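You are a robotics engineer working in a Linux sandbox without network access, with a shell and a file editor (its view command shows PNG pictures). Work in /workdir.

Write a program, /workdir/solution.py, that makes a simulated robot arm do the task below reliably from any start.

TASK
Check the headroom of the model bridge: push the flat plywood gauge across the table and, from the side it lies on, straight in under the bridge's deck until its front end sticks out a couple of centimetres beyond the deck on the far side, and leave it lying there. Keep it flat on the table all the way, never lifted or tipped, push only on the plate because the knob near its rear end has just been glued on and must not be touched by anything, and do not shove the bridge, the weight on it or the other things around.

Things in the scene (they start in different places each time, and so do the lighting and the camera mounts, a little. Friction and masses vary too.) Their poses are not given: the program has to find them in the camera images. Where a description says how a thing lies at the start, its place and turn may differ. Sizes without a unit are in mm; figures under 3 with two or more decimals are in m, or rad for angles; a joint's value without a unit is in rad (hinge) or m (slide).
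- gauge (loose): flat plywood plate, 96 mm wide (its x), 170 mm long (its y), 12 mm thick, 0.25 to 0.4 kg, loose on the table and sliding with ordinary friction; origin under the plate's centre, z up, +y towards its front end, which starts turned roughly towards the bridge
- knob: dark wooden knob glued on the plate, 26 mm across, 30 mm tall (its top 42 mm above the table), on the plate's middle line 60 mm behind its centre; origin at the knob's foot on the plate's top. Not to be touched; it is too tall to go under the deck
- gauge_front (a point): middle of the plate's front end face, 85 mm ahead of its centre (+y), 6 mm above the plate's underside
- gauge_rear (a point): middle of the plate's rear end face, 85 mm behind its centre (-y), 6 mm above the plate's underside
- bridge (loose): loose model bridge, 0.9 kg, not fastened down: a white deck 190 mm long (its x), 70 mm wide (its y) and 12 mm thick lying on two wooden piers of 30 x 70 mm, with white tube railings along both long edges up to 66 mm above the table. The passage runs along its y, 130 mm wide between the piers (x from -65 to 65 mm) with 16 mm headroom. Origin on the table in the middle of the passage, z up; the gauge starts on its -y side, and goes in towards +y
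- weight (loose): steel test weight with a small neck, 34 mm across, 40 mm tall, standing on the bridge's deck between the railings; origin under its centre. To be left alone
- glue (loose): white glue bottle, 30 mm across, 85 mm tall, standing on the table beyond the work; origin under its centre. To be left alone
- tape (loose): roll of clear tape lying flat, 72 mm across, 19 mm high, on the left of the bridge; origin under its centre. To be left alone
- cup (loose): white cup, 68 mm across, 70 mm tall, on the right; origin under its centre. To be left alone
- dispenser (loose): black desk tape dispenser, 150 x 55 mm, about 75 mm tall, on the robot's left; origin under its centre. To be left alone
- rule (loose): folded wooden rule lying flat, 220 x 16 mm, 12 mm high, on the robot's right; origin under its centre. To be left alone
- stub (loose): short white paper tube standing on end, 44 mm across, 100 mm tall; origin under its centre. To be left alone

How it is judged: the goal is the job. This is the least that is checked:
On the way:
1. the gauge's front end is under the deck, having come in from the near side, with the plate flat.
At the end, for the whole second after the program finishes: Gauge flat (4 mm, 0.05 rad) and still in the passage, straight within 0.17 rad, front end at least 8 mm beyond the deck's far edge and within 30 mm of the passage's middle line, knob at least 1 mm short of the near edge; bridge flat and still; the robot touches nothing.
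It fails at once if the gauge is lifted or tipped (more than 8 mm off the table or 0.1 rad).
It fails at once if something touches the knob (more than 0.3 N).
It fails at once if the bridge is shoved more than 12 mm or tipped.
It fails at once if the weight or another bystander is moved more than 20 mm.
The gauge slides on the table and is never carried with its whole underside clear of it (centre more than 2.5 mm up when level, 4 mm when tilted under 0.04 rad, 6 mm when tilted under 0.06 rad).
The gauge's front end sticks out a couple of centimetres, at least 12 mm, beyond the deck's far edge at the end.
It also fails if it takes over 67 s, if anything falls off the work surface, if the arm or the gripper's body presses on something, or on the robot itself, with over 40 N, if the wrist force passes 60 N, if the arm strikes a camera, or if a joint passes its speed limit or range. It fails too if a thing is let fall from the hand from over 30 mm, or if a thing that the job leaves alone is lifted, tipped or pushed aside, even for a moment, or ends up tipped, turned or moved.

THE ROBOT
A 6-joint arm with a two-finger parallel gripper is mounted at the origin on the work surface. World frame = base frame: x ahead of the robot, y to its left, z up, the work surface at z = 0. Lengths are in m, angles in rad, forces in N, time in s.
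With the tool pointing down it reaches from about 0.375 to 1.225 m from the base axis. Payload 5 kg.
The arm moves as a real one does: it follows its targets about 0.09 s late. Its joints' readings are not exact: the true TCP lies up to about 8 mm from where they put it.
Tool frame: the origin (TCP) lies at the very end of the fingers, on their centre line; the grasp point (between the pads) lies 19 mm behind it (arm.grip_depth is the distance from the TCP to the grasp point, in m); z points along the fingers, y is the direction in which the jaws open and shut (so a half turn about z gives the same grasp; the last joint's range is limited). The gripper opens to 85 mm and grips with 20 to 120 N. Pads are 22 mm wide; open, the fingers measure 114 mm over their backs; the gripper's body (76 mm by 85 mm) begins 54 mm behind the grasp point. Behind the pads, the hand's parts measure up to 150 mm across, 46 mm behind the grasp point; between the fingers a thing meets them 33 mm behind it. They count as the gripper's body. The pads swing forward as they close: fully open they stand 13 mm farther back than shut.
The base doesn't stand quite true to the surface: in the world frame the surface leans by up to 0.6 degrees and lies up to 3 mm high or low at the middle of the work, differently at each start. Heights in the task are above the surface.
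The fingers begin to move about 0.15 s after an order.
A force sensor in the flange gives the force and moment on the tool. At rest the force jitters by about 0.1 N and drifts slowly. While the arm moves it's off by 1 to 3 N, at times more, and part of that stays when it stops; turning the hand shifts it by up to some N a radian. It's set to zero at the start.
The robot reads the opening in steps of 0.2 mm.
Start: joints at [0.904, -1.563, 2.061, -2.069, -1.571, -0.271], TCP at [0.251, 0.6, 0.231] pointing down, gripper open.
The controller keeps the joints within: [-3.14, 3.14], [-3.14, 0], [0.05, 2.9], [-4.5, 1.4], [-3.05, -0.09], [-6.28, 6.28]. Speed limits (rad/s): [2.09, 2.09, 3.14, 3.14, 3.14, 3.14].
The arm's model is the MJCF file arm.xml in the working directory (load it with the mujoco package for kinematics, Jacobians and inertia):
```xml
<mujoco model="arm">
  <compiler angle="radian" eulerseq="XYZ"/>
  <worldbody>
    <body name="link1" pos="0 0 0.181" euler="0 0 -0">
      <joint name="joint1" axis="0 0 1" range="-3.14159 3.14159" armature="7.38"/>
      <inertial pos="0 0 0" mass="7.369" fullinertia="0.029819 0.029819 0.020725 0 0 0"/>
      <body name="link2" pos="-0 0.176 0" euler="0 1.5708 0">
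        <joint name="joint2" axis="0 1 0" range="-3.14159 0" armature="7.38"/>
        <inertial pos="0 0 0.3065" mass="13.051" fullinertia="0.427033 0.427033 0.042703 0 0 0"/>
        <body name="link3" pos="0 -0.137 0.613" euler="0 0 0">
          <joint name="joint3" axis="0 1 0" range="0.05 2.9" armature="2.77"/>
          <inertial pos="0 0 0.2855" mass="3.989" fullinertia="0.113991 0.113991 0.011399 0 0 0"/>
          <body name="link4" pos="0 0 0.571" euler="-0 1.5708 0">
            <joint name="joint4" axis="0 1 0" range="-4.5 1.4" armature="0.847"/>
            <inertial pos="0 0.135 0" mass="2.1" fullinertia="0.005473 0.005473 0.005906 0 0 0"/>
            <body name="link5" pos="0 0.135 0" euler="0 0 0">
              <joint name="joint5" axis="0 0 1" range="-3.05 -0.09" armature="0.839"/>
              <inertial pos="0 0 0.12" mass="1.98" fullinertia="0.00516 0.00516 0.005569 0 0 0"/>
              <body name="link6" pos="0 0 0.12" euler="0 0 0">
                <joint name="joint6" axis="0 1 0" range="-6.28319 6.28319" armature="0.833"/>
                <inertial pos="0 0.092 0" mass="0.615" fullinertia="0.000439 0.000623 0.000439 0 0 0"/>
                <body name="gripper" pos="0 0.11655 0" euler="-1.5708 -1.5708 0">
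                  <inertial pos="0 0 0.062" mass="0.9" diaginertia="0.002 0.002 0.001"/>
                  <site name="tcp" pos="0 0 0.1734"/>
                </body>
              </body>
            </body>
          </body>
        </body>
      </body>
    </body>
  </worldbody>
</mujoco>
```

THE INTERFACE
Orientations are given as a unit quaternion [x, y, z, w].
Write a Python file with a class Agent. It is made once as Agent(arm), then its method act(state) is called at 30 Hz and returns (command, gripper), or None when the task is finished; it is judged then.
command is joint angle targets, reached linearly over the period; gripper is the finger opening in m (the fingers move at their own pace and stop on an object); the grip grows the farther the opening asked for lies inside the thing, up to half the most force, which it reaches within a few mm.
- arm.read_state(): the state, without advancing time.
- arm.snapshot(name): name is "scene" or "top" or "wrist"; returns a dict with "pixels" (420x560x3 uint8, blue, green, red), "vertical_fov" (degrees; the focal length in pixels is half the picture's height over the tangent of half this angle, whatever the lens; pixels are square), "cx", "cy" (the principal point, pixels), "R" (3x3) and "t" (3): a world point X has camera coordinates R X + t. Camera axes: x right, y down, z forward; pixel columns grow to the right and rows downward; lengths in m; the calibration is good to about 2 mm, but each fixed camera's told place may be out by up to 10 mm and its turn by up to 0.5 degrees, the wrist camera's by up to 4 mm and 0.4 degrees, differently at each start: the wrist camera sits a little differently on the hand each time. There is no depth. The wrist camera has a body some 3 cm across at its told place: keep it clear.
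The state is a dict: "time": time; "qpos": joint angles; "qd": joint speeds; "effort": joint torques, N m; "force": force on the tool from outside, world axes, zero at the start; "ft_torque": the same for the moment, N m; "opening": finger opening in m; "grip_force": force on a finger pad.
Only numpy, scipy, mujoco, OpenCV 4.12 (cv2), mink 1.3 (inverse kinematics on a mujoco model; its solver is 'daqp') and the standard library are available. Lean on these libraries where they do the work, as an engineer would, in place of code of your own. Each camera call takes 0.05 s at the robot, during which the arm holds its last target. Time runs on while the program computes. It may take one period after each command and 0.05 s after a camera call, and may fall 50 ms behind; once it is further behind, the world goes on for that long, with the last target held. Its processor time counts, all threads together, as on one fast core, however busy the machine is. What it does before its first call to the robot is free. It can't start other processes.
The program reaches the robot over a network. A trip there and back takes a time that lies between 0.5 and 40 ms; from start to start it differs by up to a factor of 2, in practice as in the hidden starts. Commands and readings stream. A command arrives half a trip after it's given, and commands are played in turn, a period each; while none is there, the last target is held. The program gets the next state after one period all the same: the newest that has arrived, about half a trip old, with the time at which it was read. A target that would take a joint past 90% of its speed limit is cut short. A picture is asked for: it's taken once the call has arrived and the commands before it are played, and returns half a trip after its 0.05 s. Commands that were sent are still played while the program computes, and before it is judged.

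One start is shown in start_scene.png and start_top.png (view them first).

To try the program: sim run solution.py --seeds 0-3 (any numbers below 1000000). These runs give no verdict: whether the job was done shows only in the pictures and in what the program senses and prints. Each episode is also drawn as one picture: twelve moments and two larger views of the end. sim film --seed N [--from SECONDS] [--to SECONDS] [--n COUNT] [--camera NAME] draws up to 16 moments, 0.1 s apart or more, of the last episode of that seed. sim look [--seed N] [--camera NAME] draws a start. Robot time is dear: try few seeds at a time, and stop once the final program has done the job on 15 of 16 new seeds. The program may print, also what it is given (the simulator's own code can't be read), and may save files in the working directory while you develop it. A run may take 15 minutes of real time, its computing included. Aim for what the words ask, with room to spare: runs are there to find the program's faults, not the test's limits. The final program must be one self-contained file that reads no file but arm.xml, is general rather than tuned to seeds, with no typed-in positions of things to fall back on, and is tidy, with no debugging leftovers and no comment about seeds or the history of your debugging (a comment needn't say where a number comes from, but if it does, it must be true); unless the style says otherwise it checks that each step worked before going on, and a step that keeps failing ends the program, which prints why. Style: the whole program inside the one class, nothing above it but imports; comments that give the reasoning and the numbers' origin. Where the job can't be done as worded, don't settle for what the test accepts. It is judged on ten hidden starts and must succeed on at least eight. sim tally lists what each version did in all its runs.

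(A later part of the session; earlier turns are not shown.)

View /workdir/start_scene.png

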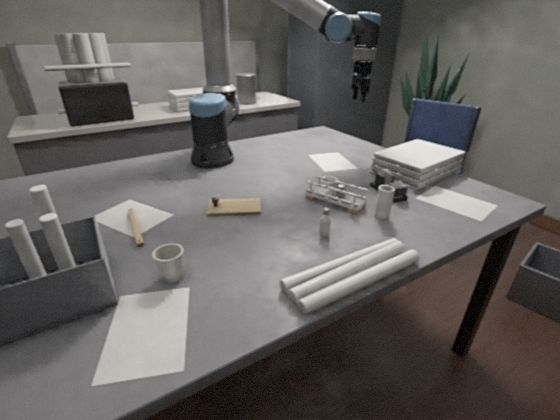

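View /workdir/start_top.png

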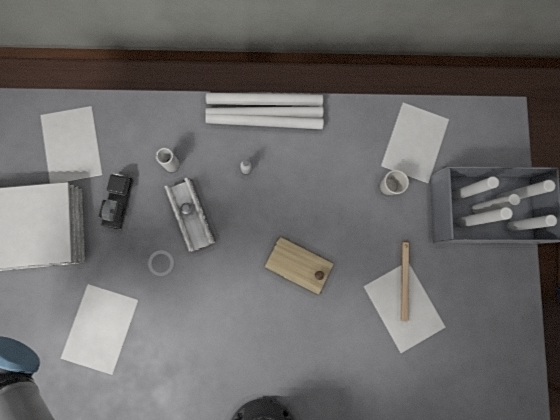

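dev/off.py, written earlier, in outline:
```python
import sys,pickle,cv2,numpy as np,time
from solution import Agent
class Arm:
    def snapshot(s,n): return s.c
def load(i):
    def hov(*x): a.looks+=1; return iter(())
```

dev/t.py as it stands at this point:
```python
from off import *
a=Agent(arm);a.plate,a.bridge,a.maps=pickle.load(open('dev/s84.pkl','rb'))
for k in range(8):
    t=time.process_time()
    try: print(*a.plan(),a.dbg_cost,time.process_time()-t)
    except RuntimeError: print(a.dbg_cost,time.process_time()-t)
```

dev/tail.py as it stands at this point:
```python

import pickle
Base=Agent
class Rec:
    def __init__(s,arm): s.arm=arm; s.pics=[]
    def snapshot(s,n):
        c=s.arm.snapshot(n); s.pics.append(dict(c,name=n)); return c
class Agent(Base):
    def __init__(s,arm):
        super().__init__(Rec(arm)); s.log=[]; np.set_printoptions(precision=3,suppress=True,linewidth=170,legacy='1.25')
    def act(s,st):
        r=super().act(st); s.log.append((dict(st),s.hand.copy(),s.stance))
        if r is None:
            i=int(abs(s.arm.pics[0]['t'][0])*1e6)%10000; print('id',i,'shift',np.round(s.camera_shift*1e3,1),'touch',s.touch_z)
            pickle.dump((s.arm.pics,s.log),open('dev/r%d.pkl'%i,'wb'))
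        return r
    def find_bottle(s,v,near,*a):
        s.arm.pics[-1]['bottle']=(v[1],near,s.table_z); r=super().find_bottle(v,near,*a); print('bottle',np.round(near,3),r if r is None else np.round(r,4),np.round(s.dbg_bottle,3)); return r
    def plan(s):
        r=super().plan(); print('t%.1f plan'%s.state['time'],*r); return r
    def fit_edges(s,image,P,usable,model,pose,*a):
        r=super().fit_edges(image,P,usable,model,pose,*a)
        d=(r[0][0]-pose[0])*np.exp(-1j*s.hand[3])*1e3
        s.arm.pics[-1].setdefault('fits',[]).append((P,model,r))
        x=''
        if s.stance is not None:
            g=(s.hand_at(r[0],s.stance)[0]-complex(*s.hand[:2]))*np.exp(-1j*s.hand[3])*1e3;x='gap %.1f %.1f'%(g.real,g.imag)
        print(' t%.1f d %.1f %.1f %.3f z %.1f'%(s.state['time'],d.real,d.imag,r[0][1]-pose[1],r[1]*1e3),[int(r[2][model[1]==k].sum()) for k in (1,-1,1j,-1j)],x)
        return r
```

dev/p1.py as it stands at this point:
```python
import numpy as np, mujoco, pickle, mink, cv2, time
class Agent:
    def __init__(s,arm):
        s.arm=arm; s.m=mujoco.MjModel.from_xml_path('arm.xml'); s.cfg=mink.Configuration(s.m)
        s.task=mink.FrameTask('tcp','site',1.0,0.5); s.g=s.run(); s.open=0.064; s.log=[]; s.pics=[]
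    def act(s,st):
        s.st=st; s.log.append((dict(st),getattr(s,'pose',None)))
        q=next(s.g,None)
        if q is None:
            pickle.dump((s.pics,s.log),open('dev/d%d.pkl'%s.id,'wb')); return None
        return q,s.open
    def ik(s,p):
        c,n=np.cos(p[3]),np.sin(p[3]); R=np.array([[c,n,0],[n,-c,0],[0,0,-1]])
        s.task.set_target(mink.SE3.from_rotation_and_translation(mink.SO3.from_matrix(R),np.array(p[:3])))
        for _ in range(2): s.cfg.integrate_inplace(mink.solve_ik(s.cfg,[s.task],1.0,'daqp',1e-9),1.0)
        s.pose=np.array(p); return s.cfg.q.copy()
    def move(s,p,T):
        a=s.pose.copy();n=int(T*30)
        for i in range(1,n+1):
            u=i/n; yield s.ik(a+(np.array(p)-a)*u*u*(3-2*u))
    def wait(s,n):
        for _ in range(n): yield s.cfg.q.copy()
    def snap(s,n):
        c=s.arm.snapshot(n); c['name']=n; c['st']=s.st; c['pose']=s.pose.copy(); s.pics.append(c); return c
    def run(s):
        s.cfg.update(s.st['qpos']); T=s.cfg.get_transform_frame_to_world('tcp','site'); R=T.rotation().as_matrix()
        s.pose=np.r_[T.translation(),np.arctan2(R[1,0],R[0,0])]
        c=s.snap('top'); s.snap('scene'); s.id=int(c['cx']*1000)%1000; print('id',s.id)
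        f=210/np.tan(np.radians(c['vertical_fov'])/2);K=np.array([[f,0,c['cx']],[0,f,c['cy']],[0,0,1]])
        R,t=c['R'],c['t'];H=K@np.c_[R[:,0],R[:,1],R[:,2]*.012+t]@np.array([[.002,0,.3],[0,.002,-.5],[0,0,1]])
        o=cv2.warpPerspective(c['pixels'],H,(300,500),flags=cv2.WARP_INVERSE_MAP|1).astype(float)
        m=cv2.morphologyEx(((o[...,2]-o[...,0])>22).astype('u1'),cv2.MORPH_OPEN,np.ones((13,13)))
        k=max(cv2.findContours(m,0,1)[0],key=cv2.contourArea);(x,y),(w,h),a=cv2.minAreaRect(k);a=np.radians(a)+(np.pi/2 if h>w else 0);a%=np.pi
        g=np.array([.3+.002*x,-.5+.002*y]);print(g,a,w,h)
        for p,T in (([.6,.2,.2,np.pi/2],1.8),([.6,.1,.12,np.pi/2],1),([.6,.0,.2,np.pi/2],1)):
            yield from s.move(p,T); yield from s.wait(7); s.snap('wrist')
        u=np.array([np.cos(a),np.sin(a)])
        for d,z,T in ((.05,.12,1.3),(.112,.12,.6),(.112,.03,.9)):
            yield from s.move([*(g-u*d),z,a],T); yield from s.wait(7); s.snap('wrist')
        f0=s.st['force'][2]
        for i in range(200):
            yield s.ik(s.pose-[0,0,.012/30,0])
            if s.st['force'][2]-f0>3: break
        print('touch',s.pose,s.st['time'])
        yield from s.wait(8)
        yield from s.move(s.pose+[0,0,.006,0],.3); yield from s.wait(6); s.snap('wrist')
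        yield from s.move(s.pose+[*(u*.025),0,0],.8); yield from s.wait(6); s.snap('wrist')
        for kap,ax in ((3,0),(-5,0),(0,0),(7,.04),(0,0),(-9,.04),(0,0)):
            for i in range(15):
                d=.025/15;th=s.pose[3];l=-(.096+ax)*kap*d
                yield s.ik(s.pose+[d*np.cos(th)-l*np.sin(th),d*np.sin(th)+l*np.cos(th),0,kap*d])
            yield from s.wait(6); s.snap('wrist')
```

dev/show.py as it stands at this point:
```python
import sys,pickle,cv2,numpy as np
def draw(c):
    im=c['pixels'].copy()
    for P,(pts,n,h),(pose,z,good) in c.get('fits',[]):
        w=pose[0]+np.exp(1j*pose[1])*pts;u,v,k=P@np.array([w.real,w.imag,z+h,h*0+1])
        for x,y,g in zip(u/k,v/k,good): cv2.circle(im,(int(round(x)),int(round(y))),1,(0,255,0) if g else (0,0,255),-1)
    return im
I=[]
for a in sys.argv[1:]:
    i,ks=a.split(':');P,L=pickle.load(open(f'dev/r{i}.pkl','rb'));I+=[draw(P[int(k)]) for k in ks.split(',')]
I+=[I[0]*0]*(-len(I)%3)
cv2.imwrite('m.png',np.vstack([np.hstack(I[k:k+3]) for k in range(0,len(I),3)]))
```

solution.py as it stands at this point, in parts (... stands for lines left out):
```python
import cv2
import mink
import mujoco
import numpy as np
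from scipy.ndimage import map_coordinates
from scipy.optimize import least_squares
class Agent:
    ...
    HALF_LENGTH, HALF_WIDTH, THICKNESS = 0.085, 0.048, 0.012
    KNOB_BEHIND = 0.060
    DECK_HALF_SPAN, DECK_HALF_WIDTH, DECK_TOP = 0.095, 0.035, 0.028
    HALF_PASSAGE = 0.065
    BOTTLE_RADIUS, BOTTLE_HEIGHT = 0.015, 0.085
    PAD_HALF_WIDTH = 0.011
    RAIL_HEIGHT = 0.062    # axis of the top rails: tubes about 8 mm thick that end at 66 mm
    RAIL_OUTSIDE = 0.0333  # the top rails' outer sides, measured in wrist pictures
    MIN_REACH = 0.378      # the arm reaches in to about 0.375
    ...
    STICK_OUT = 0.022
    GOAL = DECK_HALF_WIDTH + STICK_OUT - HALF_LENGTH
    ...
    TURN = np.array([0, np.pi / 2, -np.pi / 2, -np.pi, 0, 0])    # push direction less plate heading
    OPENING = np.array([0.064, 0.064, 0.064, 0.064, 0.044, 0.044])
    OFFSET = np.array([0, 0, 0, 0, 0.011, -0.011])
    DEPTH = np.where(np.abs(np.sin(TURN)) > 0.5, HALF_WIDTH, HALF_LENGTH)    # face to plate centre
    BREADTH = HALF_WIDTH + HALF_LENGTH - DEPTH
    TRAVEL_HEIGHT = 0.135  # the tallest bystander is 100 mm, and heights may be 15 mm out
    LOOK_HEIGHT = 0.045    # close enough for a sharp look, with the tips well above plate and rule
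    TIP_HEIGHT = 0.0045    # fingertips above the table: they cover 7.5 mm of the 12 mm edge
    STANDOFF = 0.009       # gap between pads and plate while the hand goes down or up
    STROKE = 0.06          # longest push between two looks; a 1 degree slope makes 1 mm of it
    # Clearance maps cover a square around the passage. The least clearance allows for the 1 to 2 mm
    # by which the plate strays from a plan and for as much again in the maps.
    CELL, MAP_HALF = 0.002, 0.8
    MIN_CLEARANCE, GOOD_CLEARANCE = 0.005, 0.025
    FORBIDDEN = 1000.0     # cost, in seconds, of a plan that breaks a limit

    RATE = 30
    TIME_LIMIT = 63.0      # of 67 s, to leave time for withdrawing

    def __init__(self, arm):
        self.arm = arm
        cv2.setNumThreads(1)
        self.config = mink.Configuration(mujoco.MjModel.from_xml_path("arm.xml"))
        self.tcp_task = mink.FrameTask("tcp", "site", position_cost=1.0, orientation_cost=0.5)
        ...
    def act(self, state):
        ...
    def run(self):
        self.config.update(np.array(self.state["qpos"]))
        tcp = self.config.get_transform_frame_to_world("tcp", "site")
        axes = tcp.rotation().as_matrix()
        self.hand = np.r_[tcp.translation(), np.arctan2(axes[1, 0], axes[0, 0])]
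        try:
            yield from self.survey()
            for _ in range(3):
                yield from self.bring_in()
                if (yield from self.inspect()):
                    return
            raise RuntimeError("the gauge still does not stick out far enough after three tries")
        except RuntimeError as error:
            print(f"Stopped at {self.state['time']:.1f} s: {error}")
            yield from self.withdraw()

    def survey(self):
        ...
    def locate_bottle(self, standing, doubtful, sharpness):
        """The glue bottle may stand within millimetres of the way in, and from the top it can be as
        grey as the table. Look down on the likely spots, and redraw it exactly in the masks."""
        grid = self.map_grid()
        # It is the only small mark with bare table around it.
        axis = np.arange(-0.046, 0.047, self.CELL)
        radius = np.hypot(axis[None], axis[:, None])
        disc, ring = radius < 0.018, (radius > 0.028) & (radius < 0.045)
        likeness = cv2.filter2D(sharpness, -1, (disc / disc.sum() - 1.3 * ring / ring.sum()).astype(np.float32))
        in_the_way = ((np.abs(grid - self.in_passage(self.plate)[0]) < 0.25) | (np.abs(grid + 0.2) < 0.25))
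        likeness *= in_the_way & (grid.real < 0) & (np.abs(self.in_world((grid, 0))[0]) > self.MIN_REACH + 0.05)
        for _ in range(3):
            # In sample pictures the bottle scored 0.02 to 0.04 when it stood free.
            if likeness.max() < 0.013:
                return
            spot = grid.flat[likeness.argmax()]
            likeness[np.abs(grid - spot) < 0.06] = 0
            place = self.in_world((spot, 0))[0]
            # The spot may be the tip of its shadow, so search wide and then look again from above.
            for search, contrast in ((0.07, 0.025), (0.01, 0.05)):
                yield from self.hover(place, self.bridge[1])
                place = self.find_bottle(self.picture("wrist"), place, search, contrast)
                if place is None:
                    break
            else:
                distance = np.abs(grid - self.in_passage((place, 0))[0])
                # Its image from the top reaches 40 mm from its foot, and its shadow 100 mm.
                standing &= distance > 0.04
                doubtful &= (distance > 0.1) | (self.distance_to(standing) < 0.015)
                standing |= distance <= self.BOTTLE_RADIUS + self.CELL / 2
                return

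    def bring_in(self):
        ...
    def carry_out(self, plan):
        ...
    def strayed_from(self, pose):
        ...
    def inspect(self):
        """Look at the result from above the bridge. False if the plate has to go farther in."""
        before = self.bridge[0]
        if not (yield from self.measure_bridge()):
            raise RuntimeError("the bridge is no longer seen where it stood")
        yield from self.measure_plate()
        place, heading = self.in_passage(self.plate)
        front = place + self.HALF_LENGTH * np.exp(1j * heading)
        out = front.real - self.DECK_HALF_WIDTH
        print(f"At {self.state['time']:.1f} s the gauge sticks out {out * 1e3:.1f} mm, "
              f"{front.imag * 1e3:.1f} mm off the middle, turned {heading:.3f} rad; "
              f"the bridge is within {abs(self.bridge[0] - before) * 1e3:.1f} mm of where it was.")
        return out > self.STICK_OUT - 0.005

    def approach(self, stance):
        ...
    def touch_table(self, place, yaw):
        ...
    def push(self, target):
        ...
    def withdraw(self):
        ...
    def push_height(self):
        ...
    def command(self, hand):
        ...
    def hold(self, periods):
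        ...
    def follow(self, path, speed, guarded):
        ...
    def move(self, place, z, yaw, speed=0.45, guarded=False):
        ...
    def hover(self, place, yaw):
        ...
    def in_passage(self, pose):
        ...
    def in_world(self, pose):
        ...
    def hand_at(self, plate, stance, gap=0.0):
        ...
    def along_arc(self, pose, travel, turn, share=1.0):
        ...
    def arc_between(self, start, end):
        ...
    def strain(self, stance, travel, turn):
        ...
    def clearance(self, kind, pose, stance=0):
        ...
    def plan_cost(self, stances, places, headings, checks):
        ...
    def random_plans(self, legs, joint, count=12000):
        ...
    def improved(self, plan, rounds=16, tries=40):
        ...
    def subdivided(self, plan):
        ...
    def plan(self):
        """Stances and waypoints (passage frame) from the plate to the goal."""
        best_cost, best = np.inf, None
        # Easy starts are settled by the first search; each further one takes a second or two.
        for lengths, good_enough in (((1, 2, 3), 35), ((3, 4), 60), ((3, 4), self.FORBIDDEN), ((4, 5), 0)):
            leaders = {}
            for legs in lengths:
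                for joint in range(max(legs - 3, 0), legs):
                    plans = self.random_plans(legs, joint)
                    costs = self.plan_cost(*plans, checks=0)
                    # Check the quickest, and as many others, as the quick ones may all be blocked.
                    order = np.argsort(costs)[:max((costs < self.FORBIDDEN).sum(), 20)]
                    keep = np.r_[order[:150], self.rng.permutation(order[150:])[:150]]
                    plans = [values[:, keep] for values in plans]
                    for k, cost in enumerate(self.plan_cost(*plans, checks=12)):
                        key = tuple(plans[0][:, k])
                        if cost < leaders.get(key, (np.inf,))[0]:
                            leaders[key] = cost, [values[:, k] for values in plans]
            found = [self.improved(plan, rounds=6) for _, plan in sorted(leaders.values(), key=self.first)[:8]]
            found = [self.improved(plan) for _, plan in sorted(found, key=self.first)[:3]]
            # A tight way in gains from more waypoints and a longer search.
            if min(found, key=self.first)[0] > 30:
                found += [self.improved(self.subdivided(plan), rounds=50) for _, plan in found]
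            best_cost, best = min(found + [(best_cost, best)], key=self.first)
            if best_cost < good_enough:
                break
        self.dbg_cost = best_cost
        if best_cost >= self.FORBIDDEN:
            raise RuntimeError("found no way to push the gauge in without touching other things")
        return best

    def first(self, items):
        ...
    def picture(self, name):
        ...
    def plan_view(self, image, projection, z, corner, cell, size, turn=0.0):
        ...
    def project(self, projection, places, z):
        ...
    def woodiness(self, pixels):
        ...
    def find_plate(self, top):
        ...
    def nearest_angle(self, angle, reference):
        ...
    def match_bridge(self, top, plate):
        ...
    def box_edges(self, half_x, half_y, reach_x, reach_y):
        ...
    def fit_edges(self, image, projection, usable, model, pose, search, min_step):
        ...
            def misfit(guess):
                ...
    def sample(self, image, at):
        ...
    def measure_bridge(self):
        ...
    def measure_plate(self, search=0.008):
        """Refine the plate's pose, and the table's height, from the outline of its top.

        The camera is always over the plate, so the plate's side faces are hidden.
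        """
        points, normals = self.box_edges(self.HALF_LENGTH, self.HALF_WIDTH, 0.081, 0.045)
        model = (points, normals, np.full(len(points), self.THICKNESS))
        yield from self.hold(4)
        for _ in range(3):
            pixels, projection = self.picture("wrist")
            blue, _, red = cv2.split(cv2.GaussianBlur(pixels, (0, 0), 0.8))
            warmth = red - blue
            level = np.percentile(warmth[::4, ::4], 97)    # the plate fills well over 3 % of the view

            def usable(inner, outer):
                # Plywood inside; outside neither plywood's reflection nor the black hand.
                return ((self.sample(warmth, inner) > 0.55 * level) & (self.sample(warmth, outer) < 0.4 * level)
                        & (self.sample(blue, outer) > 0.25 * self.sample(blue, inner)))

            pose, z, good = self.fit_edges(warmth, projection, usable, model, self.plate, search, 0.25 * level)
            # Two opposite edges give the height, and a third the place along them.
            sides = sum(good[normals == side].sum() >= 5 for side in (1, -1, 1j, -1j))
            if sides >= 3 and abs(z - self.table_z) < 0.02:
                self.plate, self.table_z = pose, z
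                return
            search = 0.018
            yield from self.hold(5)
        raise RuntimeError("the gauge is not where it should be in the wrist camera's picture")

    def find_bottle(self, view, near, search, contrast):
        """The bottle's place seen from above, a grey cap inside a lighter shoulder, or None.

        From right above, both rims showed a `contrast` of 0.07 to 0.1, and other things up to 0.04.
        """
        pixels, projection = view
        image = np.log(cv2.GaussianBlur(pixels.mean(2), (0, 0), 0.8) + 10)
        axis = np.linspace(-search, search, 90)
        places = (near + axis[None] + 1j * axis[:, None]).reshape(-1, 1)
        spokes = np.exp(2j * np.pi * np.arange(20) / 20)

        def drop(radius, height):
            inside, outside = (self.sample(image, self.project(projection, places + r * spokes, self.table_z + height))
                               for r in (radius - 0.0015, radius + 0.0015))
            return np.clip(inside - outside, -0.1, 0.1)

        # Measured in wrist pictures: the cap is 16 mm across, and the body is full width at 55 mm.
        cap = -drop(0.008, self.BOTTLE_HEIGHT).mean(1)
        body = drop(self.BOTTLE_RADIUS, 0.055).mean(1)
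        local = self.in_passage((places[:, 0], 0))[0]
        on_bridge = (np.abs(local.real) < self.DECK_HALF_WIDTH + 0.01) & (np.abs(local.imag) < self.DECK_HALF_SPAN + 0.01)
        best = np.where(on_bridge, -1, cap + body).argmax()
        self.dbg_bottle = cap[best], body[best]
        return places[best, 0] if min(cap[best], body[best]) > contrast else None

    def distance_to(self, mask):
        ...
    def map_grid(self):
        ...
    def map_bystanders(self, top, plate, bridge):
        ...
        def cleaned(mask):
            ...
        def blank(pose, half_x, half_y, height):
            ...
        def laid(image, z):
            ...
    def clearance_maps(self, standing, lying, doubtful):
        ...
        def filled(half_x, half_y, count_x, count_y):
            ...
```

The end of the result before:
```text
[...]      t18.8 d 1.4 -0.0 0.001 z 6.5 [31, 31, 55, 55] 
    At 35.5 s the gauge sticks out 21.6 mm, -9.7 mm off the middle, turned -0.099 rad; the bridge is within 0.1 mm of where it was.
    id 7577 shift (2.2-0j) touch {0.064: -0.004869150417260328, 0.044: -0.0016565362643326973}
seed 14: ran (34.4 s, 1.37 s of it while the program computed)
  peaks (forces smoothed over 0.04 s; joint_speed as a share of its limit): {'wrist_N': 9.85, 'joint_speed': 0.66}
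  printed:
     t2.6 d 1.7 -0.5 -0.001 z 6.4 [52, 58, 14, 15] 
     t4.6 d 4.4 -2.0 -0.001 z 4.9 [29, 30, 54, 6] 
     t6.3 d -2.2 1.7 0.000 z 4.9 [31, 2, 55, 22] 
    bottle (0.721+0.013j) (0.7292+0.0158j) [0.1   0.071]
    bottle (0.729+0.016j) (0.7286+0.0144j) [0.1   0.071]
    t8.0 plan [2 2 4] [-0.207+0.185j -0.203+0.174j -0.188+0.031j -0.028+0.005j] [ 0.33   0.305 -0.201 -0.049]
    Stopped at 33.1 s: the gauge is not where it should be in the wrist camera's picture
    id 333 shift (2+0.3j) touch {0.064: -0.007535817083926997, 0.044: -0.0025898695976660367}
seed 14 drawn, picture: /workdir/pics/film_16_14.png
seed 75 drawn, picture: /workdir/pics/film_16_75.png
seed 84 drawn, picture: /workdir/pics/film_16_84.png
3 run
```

```bash
cd /workdir; python - <<'E'
import pickle
P,L=pickle.load(open('dev/r333.pkl','rb'))
for k,p in enumerate(P):
    for f in p.get('fits',[]): print(k,[int(f[2][2][f[1][1]==n].sum()) for n in (1,-1,1j,-1j)],round(f[2][1]*1e3,1))
E
python dev/show.py 333:0,2,3,-7,-6,-5,-4,-3,-1
```

View /workdir/m.png

View /workdir/pics/film_16_84.png

```text
1 [52, 58, 14, 15] 6.4
2 [29, 30, 54, 6] 4.9
3 [31, 2, 55, 22] 4.9
6 [31, 25, 55, 55] 4.8
7 [30, 21, 55, 0] 4.5
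8 [31, 22, 51, 55] 4.5
9 [31, 22, 51, 55] 5.0
10 [31, 22, 51, 55] 5.6
11 [31, 21, 52, 55] 6.1
12 [0, 31, 35, 35] 6.1
13 [0, 24, 30, 30] 5.9
14 [0, 19, 33, 33] 5.8
15 [0, 19, 33, 33] 5.8
16 [0, 18, 24, 26] 5.7
17 [58, 58, 15, 15] 5.5
18 [31, 0, 6, 4] 6.2
19 [31, 0, 6, 3] 5.8
20 [0, 0, 0, 0] 5.7
```

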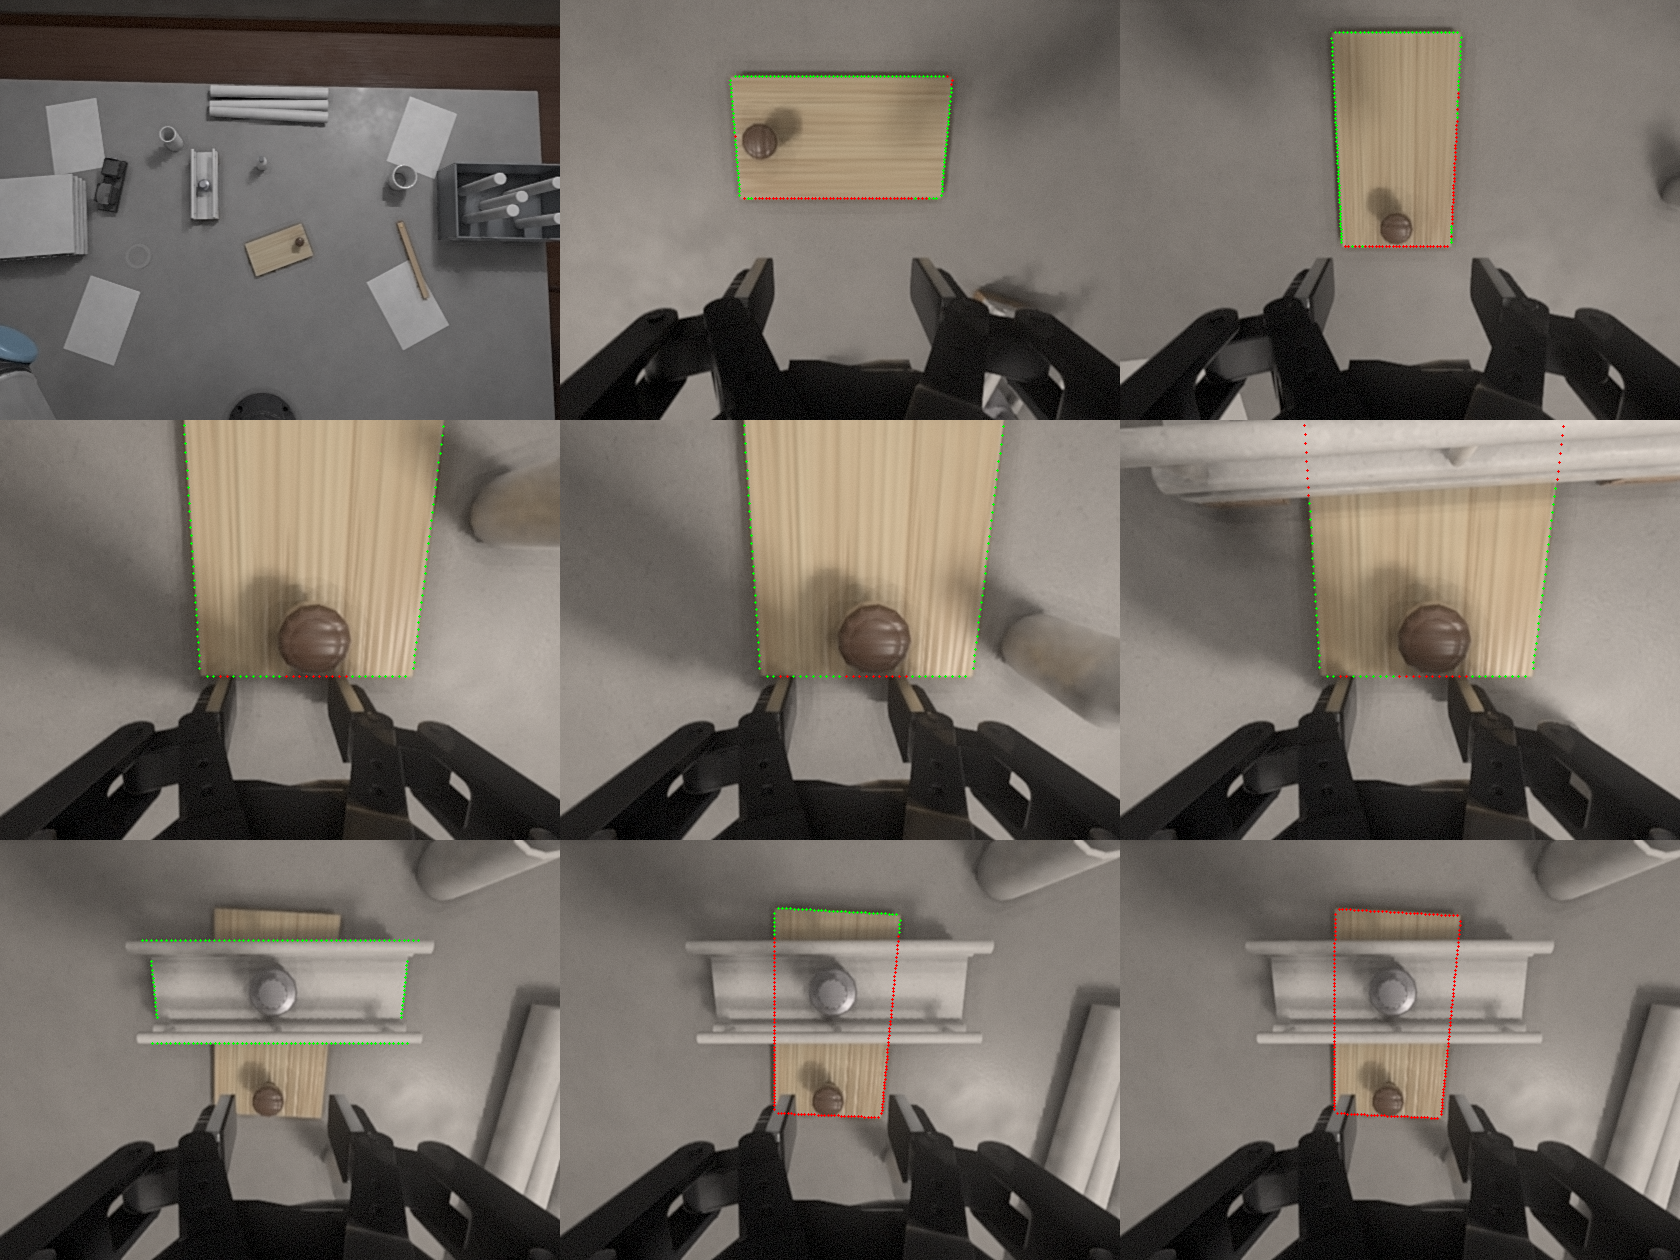

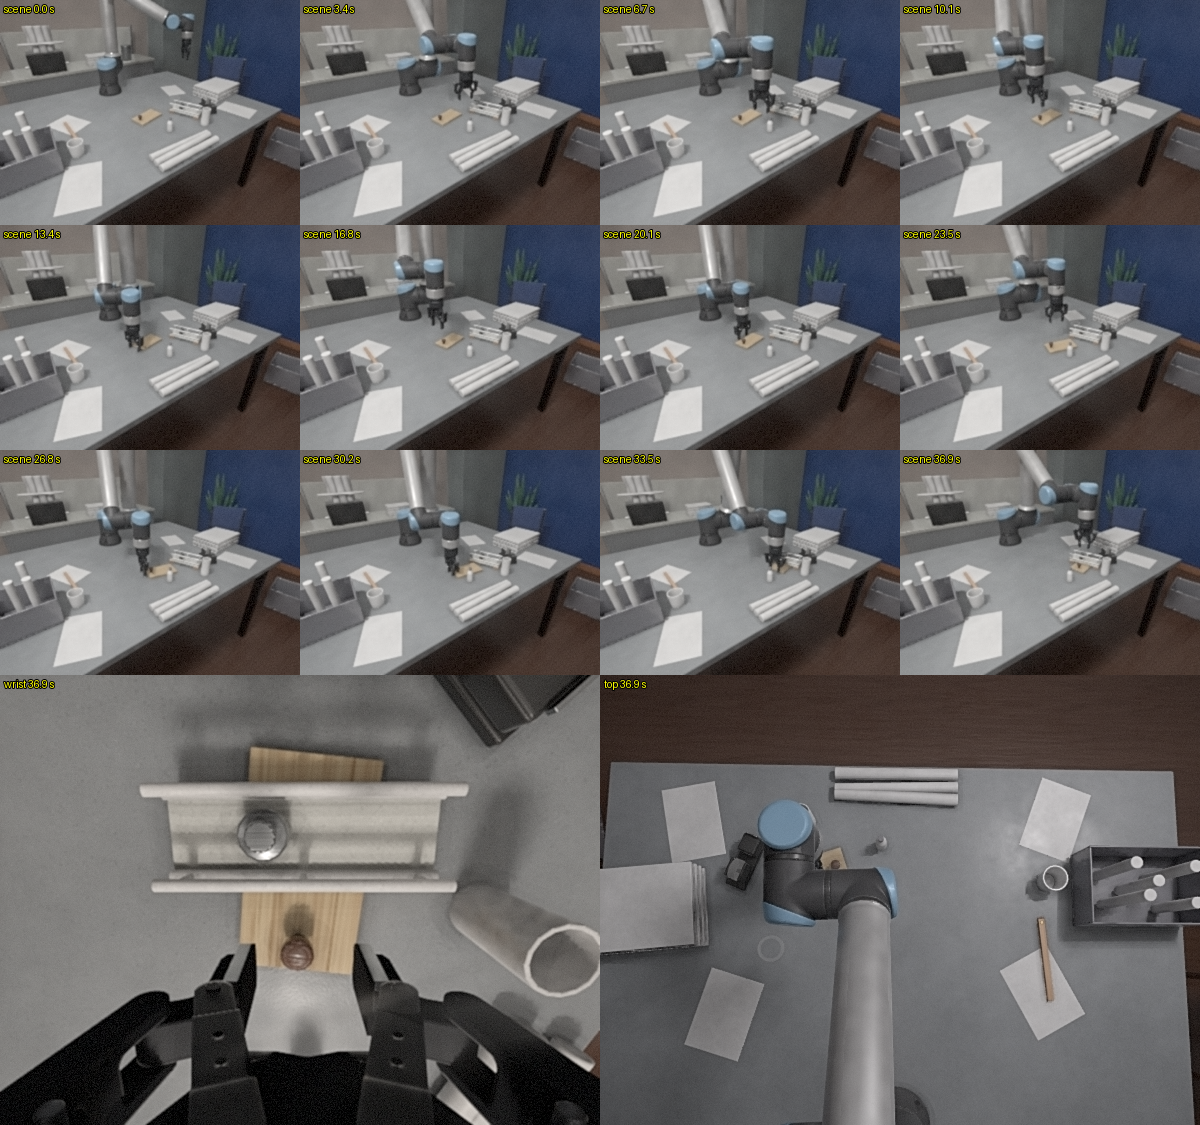

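```bash
cd /workdir; python - <<'E'
s=open('solution.py').read()
def rep(a,b):
    global s
    assert s.count(a)==1,a
    s=s.replace(a,b)
def span(a,b,new):
    global s
    i=s.index(a);j=s.index(b,i) if b else len(s)
    s=s[:i]+new+s[j:]
span("            warmth = red - blue\n","            def usable",'''            # The light's tint is read off the table: the greyer part of what is not black hand.
            lit = blue[::4, ::4] > 50
            warmth = red - blue * np.percentile((red / (blue + 1))[::4, ::4][lit], 20)
            inside = self.plate[0] + np.exp(1j * self.plate[1]) * 0.8 * points
            level = np.percentile(self.sample(warmth, self.project(projection, inside, self.table_z + self.THICKNESS)), 80)

''')
rep("self.sample(warmth, inner) > 0.55 * level","self.sample(warmth, inner) > 0.45 * level")
span("        in_the_way =","        for _ in range(3):\n            # In sample",'''        in_the_way = (np.abs(grid - self.in_passage(self.plate)[0]) < 0.25) | (np.abs(grid + 0.2) < 0.25)
        # It stands beyond the work, so the hand need not go out to the tall clutter at the sides.
        world = self.in_world((grid, 0))[0]
        beyond = (np.abs(world.imag) < 0.2) & (np.abs(world) > self.MIN_REACH + 0.05)
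        likeness *= in_the_way & beyond & (grid.real < 0)
''')
rep("TIME_LIMIT = 63.0      # of 67 s, to leave time for withdrawing","TIME_LIMIT = 62.0      # of 67 s, which leaves time for a last stroke and for withdrawing")
rep('''        before = self.bridge[0]
''','''        if self.state["time"] > self.TIME_LIMIT - 2:
            print("The last stroke reached the goal; there is no time left to look from above.")
            return True
        before = self.bridge[0]
''')
rep("        self.dbg_cost = best_cost\n","");rep("        self.dbg_bottle = cap[best], body[best]\n","")
open('solution.py','w').write(s)
s=open('dev/tail.py').read()
rep(",np.round(s.dbg_bottle,3)","")
rep("    def plan(s):",'''    def run(s):
        yield from super().run()
        s.n=len(s.log)
        b=[p['bottle'] for p in s.arm.pics if 'bottle' in p]
        if b:
            yield from s.hover(b[-1][1],s.bridge[1]); s.find_bottle(s.picture('wrist'),b[-1][1],.01,.05)
        yield from s.move(complex(*s.hand[:2]),.23,s.hand[3]); yield from s.move(.25+.6j,.23,1.2,speed=.8); yield from s.hold(4); s.picture('top')
        F=np.array([l[0]['force'] for l in s.log]);m=np.array([l[2] is not None for l in s.log]);k=np.flatnonzero(m[1:]&~m[:-1])
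        w=[np.abs(F[i:i+np.argmin(m[i+1:])+1]-F[i]).max(0) for i in k]
        if w: print('push force',np.round(np.max(w,0),1))
    def plan(s):''')
rep("print(' t%.1f d","\n        if abs(d)>2.5 and s.maps or min(r[2][model[1]==k].sum()+r[2][model[1]==-k].sum() for k in (1,1j))<10: print(' t%.1f d".lstrip('\n ') )
open('dev/tail.py','w').write(s)
E
cat > dev/t.py <<'E'
from off import *
import glob
for f in sorted(glob.glob('dev/r*.pkl')):
    Q,L=pickle.load(open(f,'rb'));out=[]
    for c in Q:
        for P_,model,r in c.get('fits',[]):
            if len(model[0])==len(Agent.box_edges(None,.085,.048,.081,.045)[0]):
                a=Agent.__new__(Agent);a.picture=lambda n:(c['pixels'].astype('f4'),P_);a.hold=lambda n:iter(());a.plate=(r[0][0]+.002,r[0][1]);a.table_z=r[1]
                fe=a.fit_edges
                def g(*x):
                    q=fe(*x);out.append((sorted(int(q[2][model[1]==k].sum()) for k in (1,-1,1j,-1j))[1],abs(q[0][0]-r[0][0])*1e3,abs(q[1]-r[1])*1e3));return q
                a.fit_edges=g;list(a.measure_plate())
    if out: print(f,len(out),np.min(out,0)[0],np.max(out,0)[1:])
E
python dev/t.py; cat solution.py dev/tail.py > dev/dbg.py; sim run dev/dbg.py --seeds 14,79,200-203
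```

```text
dev/r1305.pkl 21 21.0 [0.123 0.248]
dev/r333.pkl 16 20.0 [0.916 1.844]
dev/r473.pkl 13 20.0 [0.195 0.551]
dev/r6275.pkl 13 20.0 [0.049 0.158]
dev/r7577.pkl 15 19.0 [0.034 0.104]
dev/r7601.pkl 15 22.0 [0.068 0.353]
dev/r9525.pkl 12 11.0 [0.054 0.185]
seed 14: ran (37.6 s, 1.54 s of it while the program computed)
  peaks (forces smoothed over 0.04 s; joint_speed as a share of its limit): {'wrist_N': 8.21, 'joint_speed': 0.66}
  printed:
    bottle (0.721+0.014j) (0.7292+0.016j)
    bottle (0.729+0.016j) (0.7286+0.0147j)
    t8.0 plan [2 4] [-0.207+0.185j -0.184+0.038j -0.028+0.002j] [ 0.329 -0.286 -0.053]
     t32.3 d -0.0 2.9 0.001 z 5.5 [58, 58, 15, 15] 
    At 32.5 s the gauge sticks out 22.7 mm, -2.2 mm off the middle, turned -0.058 rad; the bridge is within 0.2 mm of where it was.
    bottle (0.729+0.016j) (0.7286+0.0154j)
    push force [4.  2.9 3.1]
    id 333 shift (2.1+0.3j) touch {0.064: -0.008069150417260335, 0.044: -0.0029898695976660317}
seed 79: ran (32.65 s, 1.87 s of it while the program computed)
  peaks (forces smoothed over 0.04 s; joint_speed as a share of its limit): {'wrist_N': 8.41, 'joint_speed': 0.72}
  printed:
    bottle (0.743+0.028j) (0.7504+0.0318j)
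    bottle (0.75+0.032j) (0.7518+0.0319j)
    t8.1 plan [4 4 4 4] [-0.373+0.165j -0.288+0.136j -0.281+0.128j -0.128+0.011j -0.028+0.006j] [-0.305 -0.726 -0.73  -0.033 -0.017]
     t27.5 d 0.3 2.9 0.000 z 2.4 [53, 58, 14, 15] 
    At 27.7 s the gauge sticks out 22.4 mm, 4.0 mm off the middle, turned -0.023 rad; the bridge is within 0.1 mm of where it was.
    bottle (0.75+0.032j) (0.7507+0.0317j)
    push force [2.7 4.2 3.5]
    id 2499 shift (3.4-0.9j) touch {0.044: -0.0003232029309993799}
seed 200: ran (29.24 s, 0.6 s of it while the program computed)
  peaks (forces smoothed over 0.04 s; joint_speed as a share of its limit): {'wrist_N': 7.96, 'joint_speed': 0.69}
  printed:
    bottle (0.772-0.004j) (0.7788-0.0031j)
    bottle (0.779-0.003j) (0.7784-0.0034j)
    t7.1 plan [0 0 0] [-0.388-0.029j -0.379-0.032j -0.232-0.043j -0.028-0.j   ] [-0.202 -0.179  0.292 -0.001]
     t23.4 d 0.9 2.8 0.001 z 3.0 [55, 58, 15, 15] 
    At 23.6 s the gauge sticks out 22.8 mm, 0.1 mm off the middle, turned 0.002 rad; the bridge is within 0.0 mm of where it was.
    bottle (0.779-0.003j) (0.7784-0.0038j)
    push force [1.8 3.4 2.2]
    id 8441 shift (-0.6-1.9j) touch {0.064: -0.004202483750593665}
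seed 201: ran (28.31 s, 0.61 s of it while the program computed)
  peaks (forces smoothed over 0.04 s; joint_speed as a share of its limit): {'wrist_N': 5.89, 'joint_speed': 0.71}
  printed:
    bottle (0.777-0.019j) (0.7842-0.0134j)
    bottle (0.784-0.013j) (0.7845-0.0137j)
    t8.0 plan [0 0] [-0.312+0.084j -0.151+0.032j -0.028-0.j   ] [-0.161 -0.32   0.001]
     t22.9 d -0.0 -3.0 0.002 z 1.8 [53, 58, 15, 14] 
    At 23.1 s the gauge sticks out 22.4 mm, -2.2 mm off the middle, turned -0.006 rad; the bridge is within 0.0 mm of where it was.
    bottle (0.784-0.013j) (0.7849-0.0135j)
    push force [1.8 2.4 1.9]
    id 8777 shift (1+0.1j) touch {0.064: -0.004735817083926998}
seed 202: ran (34.28 s, 0.53 s of it while the program computed)
  peaks (forces smoothed over 0.04 s; joint_speed as a share of its limit): {'wrist_N': 7.44, 'joint_speed': 0.7}
  printed:
    bottle (0.53-0.036j) None
    t7.8 plan [1 0] [-0.162-0.211j -0.184-0.008j -0.028+0.j   ] [0.479 0.056 0.   ]
    At 29.4 s the gauge sticks out 22.7 mm, -0.6 mm off the middle, turned 0.001 rad; the bridge is within 0.1 mm of where it was.
    bottle (0.53-0.036j) None
    push force [2.4 2.4 2.9]
    id 1288 shift (3.3-1.7j) touch {0.064: -0.00446915041726033}
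seed 203: ran (28.72 s, 0.5 s of it while the program computed)
  peaks (forces smoothed over 0.04 s; joint_speed as a share of its limit): {'wrist_N': 7.94, 'joint_speed': 0.61}
  printed:
    bottle (0.597+0.177j) (0.5362+0.1102j)
    bottle (0.536+0.11j) None
    t8.1 plan [2 0] [-0.17 +0.009j -0.158-0.018j -0.028-0.j   ] [ 0.349  0.209 -0.001]
     t23.9 d 0.2 2.9 0.003 z 1.3 [52, 58, 15, 15] 
    At 24.1 s the gauge sticks out 23.4 mm, -0.8 mm off the middle, turned -0.006 rad; the bridge is within 0.1 mm of where it was.
    bottle (0.536+0.11j) None
    push force [2.  2.5 2.6]
    id 6450 shift (1.1+0.2j) touch {0.064: -0.0028691504172603305}
seed 14 drawn, picture: /workdir/pics/film_22_14.png
seed 79 drawn, picture: /workdir/pics/film_22_79.png
seed 200 drawn, picture: /workdir/pics/film_22_200.png
seed 201 drawn, picture: /workdir/pics/film_22_201.png
seed 202 drawn, picture: /workdir/pics/film_22_202.png
seed 203 drawn, picture: /workdir/pics/film_22_203.png
6 run
```

```bash
cd /workdir; cat > dev/diff.py <<'E'
import sys,pickle,cv2,numpy as np
I=[]
for i in sys.argv[1:]:
    P,L=pickle.load(open(f'dev/r{i}.pkl','rb'));a,b=P[0]['pixels'],P[-1]['pixels']
    d=np.clip(np.abs(cv2.GaussianBlur(a.astype('f4')-b,(0,0),.8))*6,0,255).astype('u1')
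    I.append(np.vstack([x[90:340,90:470] for x in (a,b,d)]))
I+=[I[0]*0]*(-len(I)%3)
cv2.imwrite('m.png',np.vstack([np.hstack(I[k:k+3]) for k in range(0,len(I),3)]))
E
python dev/diff.py 333 2499 8441 8777 1288 6450
sed -i 's/return np.clip(inside - outside, -0.1, 0.1)/return 0.1 * np.tanh((inside - outside) \/ 0.1)    # so that no one edge dominates/' solution.py
cat > dev/t.py <<'E'
from off import *
import glob
for f in sorted(glob.glob('dev/r*.pkl')):
    Q,L=pickle.load(open(f,'rb'));B=[c for c in Q if 'bottle' in c]
    for k,c in enumerate(B):
        a=Agent.__new__(Agent);pr,near,a.table_z=c['bottle'];a.bridge=[q for q in Q if 'fits' in q][0]['fits'][0][2][0]
        th=[t for t in np.arange(.01,.1,.005) if a.find_bottle((c['pixels'].astype('f4'),pr),near,.01 if k else .07,t) is not None]
        print(f,k,np.round(a.find_bottle((c['pixels'].astype('f4'),pr),near,.01 if k else .07,-1),4),th[-1:])
E
python dev/t.py
```

View /workdir/m.png

```text
dev/r1288.pkl 0 (0.5699-0.0901j) [0.015]
dev/r1288.pkl 1 (0.5393-0.0425j) [0.015]
dev/r1305.pkl 0 (0.7807-0.0201j) [0.024999999999999998]
dev/r1305.pkl 1 (0.7808-0.0206j) [0.06999999999999999]
dev/r2499.pkl 0 (0.7504+0.0318j) [0.06999999999999999]
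dev/r2499.pkl 1 (0.7518+0.0319j) [0.07999999999999999]
dev/r2499.pkl 2 (0.7509+0.0317j) [0.08999999999999998]
dev/r333.pkl 0 (0.7292+0.016j) [0.06499999999999999]
dev/r333.pkl 1 (0.7286+0.0149j) [0.06499999999999999]
dev/r333.pkl 2 (0.7286+0.0154j) [0.06499999999999999]
dev/r473.pkl 0 (0.5994-0.0228j) [0.015]
dev/r473.pkl 1 (0.5847+0.027j) []
dev/r6275.pkl 0 (0.7585+0.0328j) [0.045]
dev/r6275.pkl 1 (0.7603+0.0332j) [0.024999999999999998]
dev/r6450.pkl 0 (0.5362+0.1102j) [0.034999999999999996]
dev/r6450.pkl 1 (0.5316+0.1002j) []
dev/r6450.pkl 2 (0.5377+0.1031j) []
dev/r7577.pkl 0 (0.7419+0.0387j) [0.05999999999999999]
dev/r7577.pkl 1 (0.7427+0.0388j) [0.06999999999999999]
dev/r7601.pkl 0 (0.7443+0.0013j) [0.07499999999999998]
dev/r7601.pkl 1 (0.7444+0.0009j) [0.07999999999999999]
dev/r8441.pkl 0 (0.7788-0.0031j) [0.08999999999999998]
dev/r8441.pkl 1 (0.7789-0.0029j) [0.08999999999999998]
dev/r8441.pkl 2 (0.7789-0.0034j) [0.08999999999999998]
dev/r8777.pkl 0 (0.7842-0.0134j) [0.06999999999999999]
dev/r8777.pkl 1 (0.7849-0.0135j) [0.07999999999999999]
dev/r8777.pkl 2 (0.7849-0.0135j) [0.07499999999999998]
```

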